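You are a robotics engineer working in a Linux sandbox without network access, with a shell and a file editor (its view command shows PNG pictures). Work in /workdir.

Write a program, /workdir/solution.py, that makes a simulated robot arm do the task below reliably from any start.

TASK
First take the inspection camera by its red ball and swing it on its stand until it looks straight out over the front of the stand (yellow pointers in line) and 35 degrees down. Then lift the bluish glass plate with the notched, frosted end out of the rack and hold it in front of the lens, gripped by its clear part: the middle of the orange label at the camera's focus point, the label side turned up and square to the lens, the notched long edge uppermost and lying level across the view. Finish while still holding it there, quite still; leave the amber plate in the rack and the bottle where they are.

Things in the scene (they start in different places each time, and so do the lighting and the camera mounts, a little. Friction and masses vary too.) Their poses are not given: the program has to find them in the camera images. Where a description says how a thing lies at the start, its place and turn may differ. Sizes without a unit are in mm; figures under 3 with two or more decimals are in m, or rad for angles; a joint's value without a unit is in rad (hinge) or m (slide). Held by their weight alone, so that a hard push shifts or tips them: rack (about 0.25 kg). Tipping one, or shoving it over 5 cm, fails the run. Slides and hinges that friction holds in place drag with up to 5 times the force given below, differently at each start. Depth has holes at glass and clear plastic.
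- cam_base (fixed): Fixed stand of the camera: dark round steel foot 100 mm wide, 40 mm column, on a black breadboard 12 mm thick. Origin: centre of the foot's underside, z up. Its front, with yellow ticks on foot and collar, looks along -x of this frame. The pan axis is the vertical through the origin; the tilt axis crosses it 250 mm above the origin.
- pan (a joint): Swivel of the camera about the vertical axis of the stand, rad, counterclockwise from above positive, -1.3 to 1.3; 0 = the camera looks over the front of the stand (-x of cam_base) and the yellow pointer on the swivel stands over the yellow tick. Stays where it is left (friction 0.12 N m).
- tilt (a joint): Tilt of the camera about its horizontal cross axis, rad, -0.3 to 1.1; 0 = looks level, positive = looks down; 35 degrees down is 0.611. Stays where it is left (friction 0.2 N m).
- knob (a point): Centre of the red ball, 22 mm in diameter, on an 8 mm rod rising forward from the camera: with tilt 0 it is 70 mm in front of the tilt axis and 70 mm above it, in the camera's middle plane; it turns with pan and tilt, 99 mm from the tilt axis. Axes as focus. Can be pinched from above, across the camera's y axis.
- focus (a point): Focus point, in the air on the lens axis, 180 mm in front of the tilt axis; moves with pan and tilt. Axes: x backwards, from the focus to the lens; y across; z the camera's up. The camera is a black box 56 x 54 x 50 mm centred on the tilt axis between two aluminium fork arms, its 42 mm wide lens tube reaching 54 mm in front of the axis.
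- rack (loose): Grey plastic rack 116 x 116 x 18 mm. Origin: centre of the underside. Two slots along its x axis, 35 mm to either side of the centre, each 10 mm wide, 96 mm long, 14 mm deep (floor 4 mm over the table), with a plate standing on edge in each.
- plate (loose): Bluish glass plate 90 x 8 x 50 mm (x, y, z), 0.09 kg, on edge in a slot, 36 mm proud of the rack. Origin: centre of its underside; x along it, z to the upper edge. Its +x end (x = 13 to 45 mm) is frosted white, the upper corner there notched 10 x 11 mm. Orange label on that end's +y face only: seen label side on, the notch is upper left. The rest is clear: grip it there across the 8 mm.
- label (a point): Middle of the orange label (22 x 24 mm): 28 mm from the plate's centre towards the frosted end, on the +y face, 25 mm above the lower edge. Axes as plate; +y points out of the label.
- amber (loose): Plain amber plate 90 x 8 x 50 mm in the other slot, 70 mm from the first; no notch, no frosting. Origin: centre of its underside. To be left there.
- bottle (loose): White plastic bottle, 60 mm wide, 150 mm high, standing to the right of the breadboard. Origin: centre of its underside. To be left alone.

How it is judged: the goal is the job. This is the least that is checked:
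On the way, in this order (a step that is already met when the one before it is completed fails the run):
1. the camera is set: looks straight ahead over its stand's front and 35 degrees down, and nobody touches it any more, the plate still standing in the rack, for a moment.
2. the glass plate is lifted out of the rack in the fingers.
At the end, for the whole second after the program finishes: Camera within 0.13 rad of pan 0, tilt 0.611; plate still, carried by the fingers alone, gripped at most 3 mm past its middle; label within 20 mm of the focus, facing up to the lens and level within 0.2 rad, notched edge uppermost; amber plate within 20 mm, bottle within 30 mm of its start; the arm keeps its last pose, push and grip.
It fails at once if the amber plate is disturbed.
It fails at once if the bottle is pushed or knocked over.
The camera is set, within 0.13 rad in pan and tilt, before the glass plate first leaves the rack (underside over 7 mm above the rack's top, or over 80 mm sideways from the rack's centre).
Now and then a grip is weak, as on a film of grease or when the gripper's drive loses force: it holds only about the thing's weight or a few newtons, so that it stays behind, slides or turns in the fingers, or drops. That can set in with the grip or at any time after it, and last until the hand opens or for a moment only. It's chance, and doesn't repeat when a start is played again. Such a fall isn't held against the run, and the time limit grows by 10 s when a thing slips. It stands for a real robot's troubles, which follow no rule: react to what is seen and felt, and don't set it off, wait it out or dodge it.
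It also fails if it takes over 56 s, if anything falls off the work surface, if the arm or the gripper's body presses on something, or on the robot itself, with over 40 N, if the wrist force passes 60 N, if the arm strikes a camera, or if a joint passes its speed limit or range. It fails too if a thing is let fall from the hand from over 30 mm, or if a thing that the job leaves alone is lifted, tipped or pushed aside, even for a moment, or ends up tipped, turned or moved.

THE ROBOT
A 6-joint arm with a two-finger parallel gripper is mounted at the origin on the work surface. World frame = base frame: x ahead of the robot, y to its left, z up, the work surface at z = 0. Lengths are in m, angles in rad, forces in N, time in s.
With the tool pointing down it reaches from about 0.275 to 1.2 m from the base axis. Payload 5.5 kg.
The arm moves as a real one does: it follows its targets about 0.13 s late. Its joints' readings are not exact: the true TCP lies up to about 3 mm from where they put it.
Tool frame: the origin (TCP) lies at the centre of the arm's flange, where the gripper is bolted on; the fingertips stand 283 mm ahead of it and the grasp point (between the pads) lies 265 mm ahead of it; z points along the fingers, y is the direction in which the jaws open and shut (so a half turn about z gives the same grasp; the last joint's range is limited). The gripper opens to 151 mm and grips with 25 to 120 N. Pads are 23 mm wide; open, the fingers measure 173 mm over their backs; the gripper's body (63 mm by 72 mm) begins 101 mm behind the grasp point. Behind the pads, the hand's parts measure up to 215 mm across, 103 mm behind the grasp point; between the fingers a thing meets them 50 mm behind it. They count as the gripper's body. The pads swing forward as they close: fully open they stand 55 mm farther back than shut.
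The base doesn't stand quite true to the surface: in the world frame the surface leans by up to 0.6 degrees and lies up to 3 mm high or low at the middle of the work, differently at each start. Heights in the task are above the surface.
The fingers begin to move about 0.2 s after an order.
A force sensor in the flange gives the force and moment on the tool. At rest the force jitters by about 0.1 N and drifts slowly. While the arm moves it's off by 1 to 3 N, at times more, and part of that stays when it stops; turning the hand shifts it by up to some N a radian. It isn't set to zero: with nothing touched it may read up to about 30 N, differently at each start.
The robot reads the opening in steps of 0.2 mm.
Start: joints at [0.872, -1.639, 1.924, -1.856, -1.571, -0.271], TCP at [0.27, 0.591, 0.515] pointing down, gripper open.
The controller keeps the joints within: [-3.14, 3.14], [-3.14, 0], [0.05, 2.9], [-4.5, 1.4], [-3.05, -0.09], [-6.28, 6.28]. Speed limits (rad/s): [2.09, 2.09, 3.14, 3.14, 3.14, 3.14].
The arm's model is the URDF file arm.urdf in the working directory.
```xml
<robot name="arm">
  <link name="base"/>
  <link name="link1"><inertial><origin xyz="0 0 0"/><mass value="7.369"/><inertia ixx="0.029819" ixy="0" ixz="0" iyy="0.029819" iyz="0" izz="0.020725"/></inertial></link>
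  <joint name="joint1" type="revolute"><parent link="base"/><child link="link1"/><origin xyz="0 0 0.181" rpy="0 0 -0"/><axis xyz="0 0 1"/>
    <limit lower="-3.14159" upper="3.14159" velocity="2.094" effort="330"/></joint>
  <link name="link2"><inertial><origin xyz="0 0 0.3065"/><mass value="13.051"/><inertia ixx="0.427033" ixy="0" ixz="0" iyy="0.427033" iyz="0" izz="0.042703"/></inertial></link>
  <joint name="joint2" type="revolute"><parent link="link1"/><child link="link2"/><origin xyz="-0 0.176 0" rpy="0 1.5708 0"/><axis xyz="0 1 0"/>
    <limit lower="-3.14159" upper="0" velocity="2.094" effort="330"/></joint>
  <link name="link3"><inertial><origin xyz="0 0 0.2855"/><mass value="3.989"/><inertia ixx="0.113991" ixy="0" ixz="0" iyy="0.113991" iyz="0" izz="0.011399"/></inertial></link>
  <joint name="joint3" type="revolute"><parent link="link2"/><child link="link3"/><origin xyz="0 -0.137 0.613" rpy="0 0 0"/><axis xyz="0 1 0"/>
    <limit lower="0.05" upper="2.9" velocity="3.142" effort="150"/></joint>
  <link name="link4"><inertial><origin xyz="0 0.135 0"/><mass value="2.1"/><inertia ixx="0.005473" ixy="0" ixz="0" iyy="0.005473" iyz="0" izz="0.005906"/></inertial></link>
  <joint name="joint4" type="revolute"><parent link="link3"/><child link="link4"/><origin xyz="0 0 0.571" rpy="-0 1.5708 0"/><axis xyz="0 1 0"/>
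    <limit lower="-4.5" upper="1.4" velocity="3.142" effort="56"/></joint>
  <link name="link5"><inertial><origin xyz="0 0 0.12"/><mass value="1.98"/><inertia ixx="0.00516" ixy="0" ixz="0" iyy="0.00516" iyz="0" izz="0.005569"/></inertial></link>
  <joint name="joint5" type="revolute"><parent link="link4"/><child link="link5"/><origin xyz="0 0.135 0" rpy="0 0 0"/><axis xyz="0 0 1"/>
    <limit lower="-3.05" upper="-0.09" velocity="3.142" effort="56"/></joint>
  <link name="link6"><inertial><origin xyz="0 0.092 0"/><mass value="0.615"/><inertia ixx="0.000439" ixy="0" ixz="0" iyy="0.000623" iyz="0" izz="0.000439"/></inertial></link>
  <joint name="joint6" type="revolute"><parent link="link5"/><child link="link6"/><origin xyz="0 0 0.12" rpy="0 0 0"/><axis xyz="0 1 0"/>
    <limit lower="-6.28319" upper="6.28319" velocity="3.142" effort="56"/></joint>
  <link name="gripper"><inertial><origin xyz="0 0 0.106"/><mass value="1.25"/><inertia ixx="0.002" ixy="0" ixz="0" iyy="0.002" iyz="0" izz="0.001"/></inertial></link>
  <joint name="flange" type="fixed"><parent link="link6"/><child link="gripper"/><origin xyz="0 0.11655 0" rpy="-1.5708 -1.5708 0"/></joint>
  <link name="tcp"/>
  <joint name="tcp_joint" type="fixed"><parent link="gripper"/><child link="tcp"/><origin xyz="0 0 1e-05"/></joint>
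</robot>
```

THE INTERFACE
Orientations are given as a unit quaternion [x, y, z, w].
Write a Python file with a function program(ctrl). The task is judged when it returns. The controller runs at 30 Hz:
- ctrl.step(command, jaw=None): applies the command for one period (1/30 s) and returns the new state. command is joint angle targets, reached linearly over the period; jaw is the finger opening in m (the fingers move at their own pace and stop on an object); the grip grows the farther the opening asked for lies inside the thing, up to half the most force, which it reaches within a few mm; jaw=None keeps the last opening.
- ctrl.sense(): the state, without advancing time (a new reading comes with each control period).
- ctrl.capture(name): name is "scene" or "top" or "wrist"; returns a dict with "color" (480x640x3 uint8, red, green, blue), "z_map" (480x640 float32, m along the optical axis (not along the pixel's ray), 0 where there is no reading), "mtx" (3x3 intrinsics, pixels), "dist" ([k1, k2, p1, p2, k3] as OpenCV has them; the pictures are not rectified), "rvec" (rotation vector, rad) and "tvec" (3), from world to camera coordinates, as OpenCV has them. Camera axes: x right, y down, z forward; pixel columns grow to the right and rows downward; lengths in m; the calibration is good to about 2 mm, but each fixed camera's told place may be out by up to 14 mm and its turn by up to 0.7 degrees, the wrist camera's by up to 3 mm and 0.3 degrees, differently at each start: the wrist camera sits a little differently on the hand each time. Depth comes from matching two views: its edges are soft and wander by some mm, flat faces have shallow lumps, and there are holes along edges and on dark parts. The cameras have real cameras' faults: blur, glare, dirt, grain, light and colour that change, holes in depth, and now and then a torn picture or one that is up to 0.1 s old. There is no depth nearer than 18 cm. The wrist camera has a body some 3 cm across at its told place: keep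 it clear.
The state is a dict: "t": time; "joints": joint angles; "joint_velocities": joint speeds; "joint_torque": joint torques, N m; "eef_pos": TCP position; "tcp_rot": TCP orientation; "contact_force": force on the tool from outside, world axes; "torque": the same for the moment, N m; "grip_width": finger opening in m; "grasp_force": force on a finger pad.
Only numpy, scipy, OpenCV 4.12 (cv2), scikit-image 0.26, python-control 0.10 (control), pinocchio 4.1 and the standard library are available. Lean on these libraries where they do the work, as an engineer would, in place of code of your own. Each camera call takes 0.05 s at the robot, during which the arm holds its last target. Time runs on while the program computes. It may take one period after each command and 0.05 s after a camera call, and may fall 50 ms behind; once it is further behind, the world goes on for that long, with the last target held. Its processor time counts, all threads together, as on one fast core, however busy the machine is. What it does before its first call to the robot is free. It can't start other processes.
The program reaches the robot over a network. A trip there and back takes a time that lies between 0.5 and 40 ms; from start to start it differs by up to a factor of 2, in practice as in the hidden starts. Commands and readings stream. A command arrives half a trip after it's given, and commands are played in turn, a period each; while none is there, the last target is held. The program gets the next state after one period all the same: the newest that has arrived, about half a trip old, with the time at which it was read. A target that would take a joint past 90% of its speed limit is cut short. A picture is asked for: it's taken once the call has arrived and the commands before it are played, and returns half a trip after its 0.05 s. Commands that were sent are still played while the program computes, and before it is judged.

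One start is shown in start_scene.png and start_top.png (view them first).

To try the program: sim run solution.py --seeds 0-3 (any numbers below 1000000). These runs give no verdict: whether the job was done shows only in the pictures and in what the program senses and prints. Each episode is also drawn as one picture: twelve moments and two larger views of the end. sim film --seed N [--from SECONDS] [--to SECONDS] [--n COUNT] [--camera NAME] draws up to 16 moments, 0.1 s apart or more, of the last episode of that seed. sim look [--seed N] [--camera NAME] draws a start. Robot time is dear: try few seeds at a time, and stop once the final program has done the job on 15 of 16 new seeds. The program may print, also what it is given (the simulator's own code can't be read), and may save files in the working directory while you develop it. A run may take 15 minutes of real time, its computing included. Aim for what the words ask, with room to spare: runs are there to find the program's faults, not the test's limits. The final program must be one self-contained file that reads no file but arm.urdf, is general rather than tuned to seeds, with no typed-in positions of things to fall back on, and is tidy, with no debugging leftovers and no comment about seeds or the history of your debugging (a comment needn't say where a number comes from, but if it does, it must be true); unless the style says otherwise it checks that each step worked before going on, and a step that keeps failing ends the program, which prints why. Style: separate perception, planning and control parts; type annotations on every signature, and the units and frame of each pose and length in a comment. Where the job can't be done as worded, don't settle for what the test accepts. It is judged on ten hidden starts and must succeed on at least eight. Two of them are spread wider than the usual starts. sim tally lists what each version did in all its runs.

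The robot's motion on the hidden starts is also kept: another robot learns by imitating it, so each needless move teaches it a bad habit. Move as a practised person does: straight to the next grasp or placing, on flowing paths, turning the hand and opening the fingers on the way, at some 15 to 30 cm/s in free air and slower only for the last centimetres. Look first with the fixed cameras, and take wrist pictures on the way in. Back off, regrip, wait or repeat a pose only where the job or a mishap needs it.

View /workdir/start_scene.png

View /workdir/start_top.png

```bash
cd /workdir; ls -la; sim --help; sim run --help; sim film --help; sim look --help; nproc; python3 -V
```

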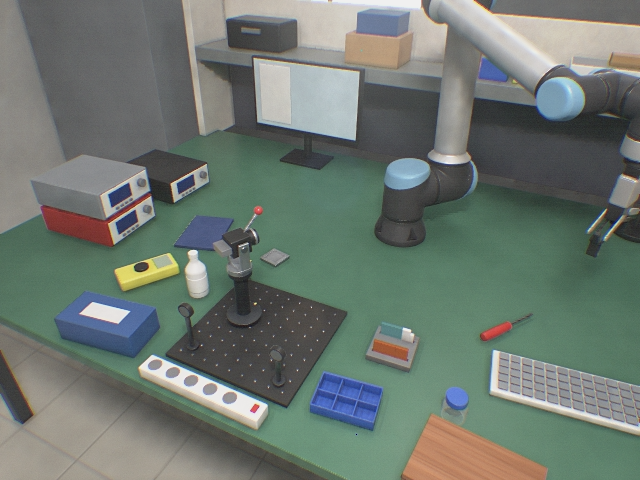

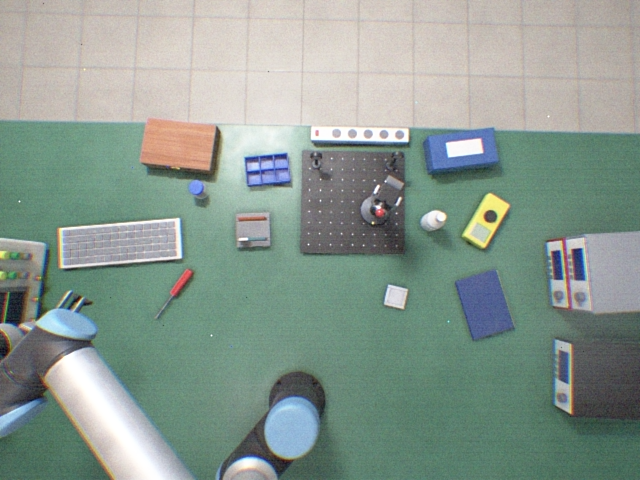

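```text
total 928
drwxr-xr-x  3 agent agent   4096 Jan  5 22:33 .
drwxr-xr-x 23 root  root    4096 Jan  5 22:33 ..
-rw-r--r--  1 agent agent   2861 Jan  1  1970 arm.urdf
drwxr-xr-x  2 agent agent   4096 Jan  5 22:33 pics
-rw-r--r--  1 agent agent 450707 Jan  1  1970 start_scene.png
-rw-r--r--  1 agent agent 475211 Jan  1  1970 start_top.png
usage: sim [-h] {run,look,film,tally} ...

positional arguments:
  {run,look,film,tally}

options:
  -h, --help            show this help message and exit
usage: sim run [-h] [--seeds SEEDS] [--film] program

positional arguments:
  program

options:
  -h, --help     show this help message and exit
  --seeds SEEDS
  --film
usage: sim film [-h] [--seed SEED] [--from START] [--to STOP] [--n N]
                [--camera CAMERA]

options:
  -h, --help       show this help message and exit
  --seed SEED
  --from START
  --to STOP
  --n N
  --camera CAMERA
usage: sim look [-h] [--seed SEED] [--camera CAMERA]

options:
  -h, --help       show this help message and exit
  --seed SEED
  --camera CAMERA
4
Python 3.13.15
```

```bash
cd /workdir; mkdir -p data; cat > grab.py <<'E'
import numpy as np, pickle, time, os
def program(ctrl):
    s=ctrl.sense(); print(s)
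    d={n:[ctrl.capture(n) for _ in range(3)] for n in ("scene","top","wrist")}
    d['s']=s
    for n in ("scene","top","wrist"):
        print(n,{k:v for k,v in d[n][0].items() if k not in('color','z_map')})
    f='data/g_%08d.pkl'%(abs(d['top'][0]['tvec']).sum()*1e7)
    print(f, ctrl.sense()['t'])
    pickle.dump(d,open(f,'wb'))
E
time sim run grab.py --seeds 0-7; ls data pics
```

```text
seed 0: ran (2.07 s)
  peaks (forces smoothed over 0.04 s; joint_speed as a share of its limit): {'wrist_N': 0.03, 'joint_speed': 0.0}
  printed:
    {'t': 0.0, 'joints': array([ 0.87196949, -1.63871675,  1.92425803, -1.85628854, -1.57080033,
           -0.27107914]), 'joint_velocities': array([ 4.62709951e-04,  2.97971488e-06, -5.86640528e-04, -6.10803084e-04,
           -1.05091041e-04, -4.50502261e-05]), 'joint_torque': array([-3.92986914e-03, -4.07885729e+01, -4.71196350e+01, -4.51356580e+00,
           -1.94987715e-02,  6.24526575e-03]), 'eef_pos': array([0.26967897, 0.59140876, 0.51518123]), 'tcp_rot': array([ 8.41077428e-01,  5.40914743e-01, -2.28432320e-05,  9.17275798e-06]), 'contact_force': array([ 2.40756166,  4.21266437, -7.02976051]), 'torque': array([ 0.10178072, -0.13601949, -0.04558017]), 'grasp_force': 0.0, 'grip_width': 0.150752}
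    scene {'mtx': array([[462.02      ,   0.        , 323.15333333],
           [  0.        , 462.16      , 241.62666667],
           [  0.        ,   0.        ,   1.        ]]), 'dist': array([ 5.900e-03, -4.444e-02, -1.500e-04, -7.000e-05,  3.001e-02]), 'rvec': array([ 1.29489347,  2.04724336, -1.02947785]), 'tvec': array([ 0.27046044, -0.07859417,  1.75020452])}
    top {'mtx': array([[391.97,   0.  , 324.31],
           [  0.  , 391.51, 243.04],
           [  0.  ,   0.  ,   1.  ]]), 'dist': array([-5.293e-02,  5.821e-02,  7.000e-05,  2.400e-04, -1.911e-02]), 'rvec': array([ 2.16303347, -2.1917877 ,  0.08625264]), 'tvec': array([-0.0793866 ,  0.54388487,  1.3086935 ])}
    wrist {'mtx': array([[390.76,   0.  , 317.52],
           [  0.  , 390.24, 240.43],
           [  0.  ,   0.  ,   1.  ]]), 'dist': array([-0.05217,  0.05894,  0.00016,  0.00083, -0.01939]), 'rvec': array([-2.71133716,  0.58773392,  0.11153835]), 'tvec': array([0.00984641, 0.53151708, 0.69663324])}
    data/g_19319649.pkl 0.75
seed 1: ran (2.11 s)
  peaks (forces smoothed over 0.04 s; joint_speed as a share of its limit): {'wrist_N': 0.03, 'joint_speed': 0.0}
  printed:
    {'t': 0.0, 'joints': array([ 0.87200648, -1.63868292,  1.92420686, -1.85632531, -1.57078983,
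           -0.27098143]), 'joint_velocities': array([-4.56390889e-05,  2.47767154e-04, -7.32804953e-04, -3.03966297e-04,
            6.06613566e-04,  8.36355198e-07]), 'joint_torque': array([-4.34429712e-01, -3.99866085e+01, -4.72662308e+01, -4.54247145e+00,
           -9.27935837e-03,  1.47478803e-02]), 'eef_pos': array([0.26967532, 0.59144232, 0.51519863]), 'tcp_rot': array([ 8.41093851e-01,  5.40889206e-01,  1.44945507e-06, -3.84765272e-06]), 'contact_force': array([ 0.51277277, -4.3117093 , -1.82069584]), 'torque': array([-0.03550131,  0.02362825, -0.04900784]), 'grasp_force': 0.0, 'grip_width': 0.150752}
    scene {'mtx': array([[462.02      ,   0.        , 323.15333333],
           [  0.        , 462.16      , 241.62666667],
           [  0.        ,   0.        ,   1.        ]]), 'dist': array([ 5.900e-03, -4.444e-02, -1.500e-04, -7.000e-05,  3.001e-02]), 'rvec': array([ 1.30907226,  2.01255673, -1.04284648]), 'tvec': array([ 0.26153442, -0.10008849,  1.72762958])}
    top {'mtx': array([[391.97,   0.  , 324.31],
           [  0.  , 391.51, 243.04],
           [  0.  ,   0.  ,   1.  ]]), 'dist': array([-5.293e-02,  5.821e-02,  7.000e-05,  2.400e-04, -1.911e-02]), 'rvec': array([ 2.15287198, -2.19682201,  0.08565426]), 'tvec': array([-0.05068149,  0.53174756,  1.32168557])}
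    wrist {'mtx': array([[390.76,   0.  , 317.52],
           [  0.  , 390.24, 240.43],
           [  0.  ,   0.  ,   1.  ]]), 'dist': array([-0.05217,  0.05894,  0.00016,  0.00083, -0.01939]), 'rvec': array([-2.71133719,  0.58773416,  0.11153835]), 'tvec': array([0.00984884, 0.53151683, 0.69663559])}
    data/g_19041146.pkl 0.7917
seed 2: ran (2.07 s)
  peaks (forces smoothed over 0.04 s; joint_speed as a share of its limit): {'wrist_N': 0.03, 'joint_speed': 0.0}
  printed:
    {'t': 0.0, 'joints': array([ 0.87205601, -1.63868164,  1.92423045, -1.85629186, -1.57083017,
           -0.27095203]), 'joint_velocities': array([ 7.19935518e-06, -3.29317360e-04,  1.99898328e-04,  3.40676057e-04,
            1.07473142e-03, -6.94675314e-04]), 'joint_torque': array([ 9.66336356e-02, -4.10155369e+01, -4.70840196e+01, -4.50648786e+00,
           -1.60964628e-02, -1.13360121e-02]), 'eef_pos': array([0.26964318, 0.59144499, 0.51517806]), 'tcp_rot': array([ 8.41088405e-01,  5.40897674e-01, -2.04341001e-05,  2.40488845e-05]), 'contact_force': array([-0.18371445, -1.39994992, -6.11143178]), 'torque': array([ 0.05659929,  0.08183535, -0.01900613]), 'grasp_force': 0.0, 'grip_width': 0.150752}
    scene {'mtx': array([[462.02      ,   0.        , 323.15333333],
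           [  0.        , 462.16      , 241.62666667],
           [  0.        ,   0.        ,   1.        ]]), 'dist': array([ 5.900e-03, -4.444e-02, -1.500e-04, -7.000e-05,  3.001e-02]), 'rvec': array([ 1.31451231,  2.04670112, -1.05577445]), 'tvec': array([ 0.29252259, -0.10869632,  1.74742099])}
    top {'mtx': array([[391.97,   0.  , 324.31],
           [  0.  , 391.51, 243.04],
           [  0.  ,   0.  ,   1.  ]]), 'dist': array([-5.293e-02,  5.821e-02,  7.000e-05,  2.400e-04, -1.911e-02]), 'rvec': array([ 2.19639489, -2.16576275,  0.12024794]), 'tvec': array([-0.09486907,  0.54680731,  1.32774781])}
    wrist {'mtx': array([[390.76,   0.  , 317.52],
           [  0.  , 390.24, 240.43],
           [  0.  ,   0.  ,   1.  ]]), 'dist': array([-0.05217,  0.05894,  0.00016,  0.00083, -0.01939]), 'rvec': array([-2.71133719,  0.58773369,  0.1115383 ]), 'tvec': array([0.00984884, 0.53151174, 0.69663832])}
    data/g_19694241.pkl 0.7583
seed 3: ran (2.01 s)
  peaks (forces smoothed over 0.04 s; joint_speed as a share of its limit): {'wrist_N': 0.03, 'joint_speed': 0.0}
  printed:
    {'t': 0.0, 'joints': array([ 0.87202026, -1.63868832,  1.92419344, -1.85629611, -1.57074029,
           -0.27100117]), 'joint_velocities': array([-5.27736919e-05,  3.05521462e-04,  1.26893880e-03, -1.91604785e-04,
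            1.42386699e-03, -5.65265562e-04]), 'joint_torque': array([ 5.16021521e-01, -4.12150235e+01, -4.70529117e+01, -4.48200855e+00,
            1.91224449e-02, -2.28298046e-03]), 'eef_pos': array([0.26966179, 0.59144862, 0.51520747]), 'tcp_rot': array([ 8.41084784e-01,  5.40903306e-01, -1.08457950e-05, -2.59712714e-05]), 'contact_force': array([2.07828826, 0.19118504, 0.58383489]), 'torque': array([-0.00163302, -0.02819575, -0.00684049]), 'grasp_force': 0.0, 'grip_width': 0.150752}
    scene {'mtx': array([[462.02      ,   0.        , 323.15333333],
           [  0.        , 462.16      , 241.62666667],
           [  0.        ,   0.        ,   1.        ]]), 'dist': array([ 5.900e-03, -4.444e-02, -1.500e-04, -7.000e-05,  3.001e-02]), 'rvec': array([ 1.32160779,  2.05118024, -1.05083886]), 'tvec': array([ 0.29917945, -0.1119478 ,  1.74241189])}
    top {'mtx': array([[391.97,   0.  , 324.31],
           [  0.  , 391.51, 243.04],
           [  0.  ,   0.  ,   1.  ]]), 'dist': array([-5.293e-02,  5.821e-02,  7.000e-05,  2.400e-04, -1.911e-02]), 'rvec': array([ 2.20847893, -2.15713972,  0.06611996]), 'tvec': array([-0.07711611,  0.51282166,  1.33981986])}
    wrist {'mtx': array([[390.76,   0.  , 317.52],
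           [  0.  , 390.24, 240.43],
           [  0.  ,   0.  ,   1.  ]]), 'dist': array([-0.05217,  0.05894,  0.00016,  0.00083, -0.01939]), 'rvec': array([-2.71133689,  0.58773424,  0.11153845]), 'tvec': array([0.00984705, 0.5315159 , 0.69663429])}
    data/g_19297576.pkl 0.7
seed 4: ran (2.11 s)
  peaks (forces smoothed over 0.04 s; joint_speed as a share of its limit): {'wrist_N': 0.04, 'joint_speed': 0.0}
  printed:
    {'t': 0.0, 'joints': array([ 0.87201515, -1.63868143,  1.92422003, -1.85626656, -1.57078221,
           -0.27100345]), 'joint_velocities': array([ 6.84226776e-07,  2.61592646e-04, -1.12417381e-05, -7.14934657e-04,
           -3.63529357e-04,  9.90868242e-05]), 'joint_torque': array([-3.11487982e-01, -4.00665541e+01, -4.72675988e+01, -4.53618871e+00,
           -3.09314173e-02, -8.62774078e-03]), 'eef_pos': array([0.26966307, 0.59143758, 0.51518186]), 'tcp_rot': array([ 8.41085548e-01,  5.40902116e-01, -3.47370235e-05,  3.37320817e-06]), 'contact_force': array([-5.39868677, -0.633055  , -1.52868286]), 'torque': array([-0.00034384,  0.16499719, -0.05084181]), 'grasp_force': 0.0, 'grip_width': 0.150752}
    scene {'mtx': array([[462.02      ,   0.        , 323.15333333],
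           [  0.        , 462.16      , 241.62666667],
           [  0.        ,   0.        ,   1.        ]]), 'dist': array([ 5.900e-03, -4.444e-02, -1.500e-04, -7.000e-05,  3.001e-02]), 'rvec': array([ 1.30766568,  2.01005193, -1.0751865 ]), 'tvec': array([ 0.25643974, -0.06012617,  1.7642205 ])}
    top {'mtx': array([[391.97,   0.  , 324.31],
           [  0.  , 391.51, 243.04],
           [  0.  ,   0.  ,   1.  ]]), 'dist': array([-5.293e-02,  5.821e-02,  7.000e-05,  2.400e-04, -1.911e-02]), 'rvec': array([ 2.17468411, -2.16169214,  0.08218593]), 'tvec': array([-0.0645473 ,  0.53687194,  1.32239925])}
    wrist {'mtx': array([[390.76,   0.  , 317.52],
           [  0.  , 390.24, 240.43],
           [  0.  ,   0.  ,   1.  ]]), 'dist': array([-0.05217,  0.05894,  0.00016,  0.00083, -0.01939]), 'rvec': array([-2.71133726,  0.58773402,  0.11153817]), 'tvec': array([0.00984976, 0.53151808, 0.69663589])}
    data/g_19238184.pkl 0.7917
seed 5: ran (2.11 s)
  peaks (forces smoothed over 0.04 s; joint_speed as a share of its limit): {'wrist_N': 0.05, 'joint_speed': 0.0}
  printed:
    {'t': 0.0, 'joints': array([ 0.87202304, -1.63872047,  1.92421048, -1.85635246, -1.57077524,
           -0.27104994]), 'joint_velocities': array([ 0.00043964,  0.00057997, -0.00026893, -0.0002126 ,  0.00030447,
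           -0.00025848]), 'joint_torque': array([-6.49885426e-03, -4.10570688e+01, -4.71036469e+01, -4.49280126e+00,
           -4.23252561e-02,  7.40493229e-03]), 'eef_pos': array([0.26965753, 0.59143993, 0.51522299]), 'tcp_rot': array([ 8.41070842e-01,  5.40924984e-01,  2.84606105e-05, -1.98544431e-05]), 'contact_force': array([ 0.79149673, -4.89217205, -1.01894155]), 'torque': array([-0.303074  , -0.09343068,  0.20128415]), 'grasp_force': 0.0, 'grip_width': 0.150752}
    scene {'mtx': array([[462.02      ,   0.        , 323.15333333],
           [  0.        , 462.16      , 241.62666667],
           [  0.        ,   0.        ,   1.        ]]), 'dist': array([ 5.900e-03, -4.444e-02, -1.500e-04, -7.000e-05,  3.001e-02]), 'rvec': array([ 1.2661855 ,  2.05470032, -1.04408716]), 'tvec': array([ 0.30804358, -0.0710603 ,  1.74005006])}
    top {'mtx': array([[391.97,   0.  , 324.31],
           [  0.  , 391.51, 243.04],
           [  0.  ,   0.  ,   1.  ]]), 'dist': array([-5.293e-02,  5.821e-02,  7.000e-05,  2.400e-04, -1.911e-02]), 'rvec': array([ 2.16207147, -2.20841878,  0.0978014 ]), 'tvec': array([-0.07475713,  0.52720084,  1.31156703])}
    wrist {'mtx': array([[390.76,   0.  , 317.52],
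           [  0.  , 390.24, 240.43],
           [  0.  ,   0.  ,   1.  ]]), 'dist': array([-0.05217,  0.05894,  0.00016,  0.00083, -0.01939]), 'rvec': array([-2.71133715,  0.58773399,  0.11153841]), 'tvec': array([0.00984726, 0.531512  , 0.69663668])}
    data/g_19135249.pkl 0.7917
seed 6: ran (2.07 s)
  peaks (forces smoothed over 0.04 s; joint_speed as a share of its limit): {'wrist_N': 0.04, 'joint_speed': 0.0}
  printed:
    {'t': 0.0, 'joints': array([ 0.87196621, -1.63872665,  1.92420915, -1.856312  , -1.57084235,
           -0.27095805]), 'joint_velocities': array([-0.00034138,  0.00061253,  0.00013583, -0.00050181, -0.00013949,
           -0.00024116]), 'joint_torque': array([-3.79268892e-01, -4.02258553e+01, -4.72357121e+01, -4.51575116e+00,
           -1.17604900e-02,  6.94015929e-03]), 'eef_pos': array([0.26969301, 0.59141466, 0.51522289]), 'tcp_rot': array([8.41111065e-01, 5.40862437e-01, 2.26561770e-05, 1.70726018e-05]), 'contact_force': array([-2.02778628,  5.73761084,  0.60441757]), 'torque': array([0.15094623, 0.04141046, 0.03821524]), 'grasp_force': 0.0, 'grip_width': 0.150752}
    scene {'mtx': array([[462.02      ,   0.        , 323.15333333],
           [  0.        , 462.16      , 241.62666667],
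           [  0.        ,   0.        ,   1.        ]]), 'dist': array([ 5.900e-03, -4.444e-02, -1.500e-04, -7.000e-05,  3.001e-02]), 'rvec': array([ 1.30726678,  2.03981231, -1.04241613]), 'tvec': array([ 0.27503019, -0.09430115,  1.74880251])}
    top {'mtx': array([[391.97,   0.  , 324.31],
           [  0.  , 391.51, 243.04],
           [  0.  ,   0.  ,   1.  ]]), 'dist': array([-5.293e-02,  5.821e-02,  7.000e-05,  2.400e-04, -1.911e-02]), 'rvec': array([ 2.20908656, -2.17392093,  0.07383015]), 'tvec': array([-0.10047862,  0.53580682,  1.3302917 ])}
    wrist {'mtx': array([[390.76,   0.  , 317.52],
           [  0.  , 390.24, 240.43],
           [  0.  ,   0.  ,   1.  ]]), 'dist': array([-0.05217,  0.05894,  0.00016,  0.00083, -0.01939]), 'rvec': array([-2.71133704,  0.58773393,  0.11153837]), 'tvec': array([0.00984832, 0.53151691, 0.69663504])}
    data/g_19665771.pkl 0.75
seed 7: ran (2.02 s)
  peaks (forces smoothed over 0.04 s; joint_speed as a share of its limit): {'wrist_N': 0.03, 'joint_speed': 0.0}
  printed:
    {'t': 0.0, 'joints': array([ 0.87197963, -1.63868011,  1.92420125, -1.85636655, -1.57078186,
           -0.27103791]), 'joint_velocities': array([-2.77771011e-04, -6.66641265e-05,  1.13304520e-04, -1.01291978e-04,
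            5.22184347e-04, -6.02832095e-04]), 'joint_torque': array([ 2.50176829e-01, -4.12413449e+01, -4.70523267e+01, -4.46125720e+00,
           -2.37441907e-02, -2.20342016e-02]), 'eef_pos': array([0.26969518, 0.59144127, 0.51520557]), 'tcp_rot': array([ 8.41085836e-01,  5.40901669e-01,  2.13033246e-05, -1.41726150e-05]), 'contact_force': array([ 1.23179371, -4.00493623,  0.39414866]), 'torque': array([-0.07779733, -0.03005065, -0.00827068]), 'grasp_force': 0.0, 'grip_width': 0.150752}
    scene {'mtx': array([[462.02      ,   0.        , 323.15333333],
           [  0.        , 462.16      , 241.62666667],
           [  0.        ,   0.        ,   1.        ]]), 'dist': array([ 5.900e-03, -4.444e-02, -1.500e-04, -7.000e-05,  3.001e-02]), 'rvec': array([ 1.3263803 ,  2.02430836, -1.06042405]), 'tvec': array([ 0.28165773, -0.08747924,  1.71359764])}
    top {'mtx': array([[391.97,   0.  , 324.31],
           [  0.  , 391.51, 243.04],
           [  0.  ,   0.  ,   1.  ]]), 'dist': array([-5.293e-02,  5.821e-02,  7.000e-05,  2.400e-04, -1.911e-02]), 'rvec': array([ 2.18951351, -2.11964623,  0.09118608]), 'tvec': array([-0.07813941,  0.53381108,  1.29964887])}
    wrist {'mtx': array([[390.76,   0.  , 317.52],
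           [  0.  , 390.24, 240.43],
           [  0.  ,   0.  ,   1.  ]]), 'dist': array([-0.05217,  0.05894,  0.00016,  0.00083, -0.01939]), 'rvec': array([-2.71133712,  0.58773405,  0.11153823]), 'tvec': array([0.00985155, 0.53151928, 0.69663694])}
    data/g_19115993.pkl 0.7083
8 run
data:
g_19041146.pkl
g_19115993.pkl
g_19135249.pkl
g_19238184.pkl
g_19297576.pkl
g_19319649.pkl
g_19665771.pkl
g_19694241.pkl

pics:

real	0m15.647s
user	0m0.030s
sys	0m0.000s
```

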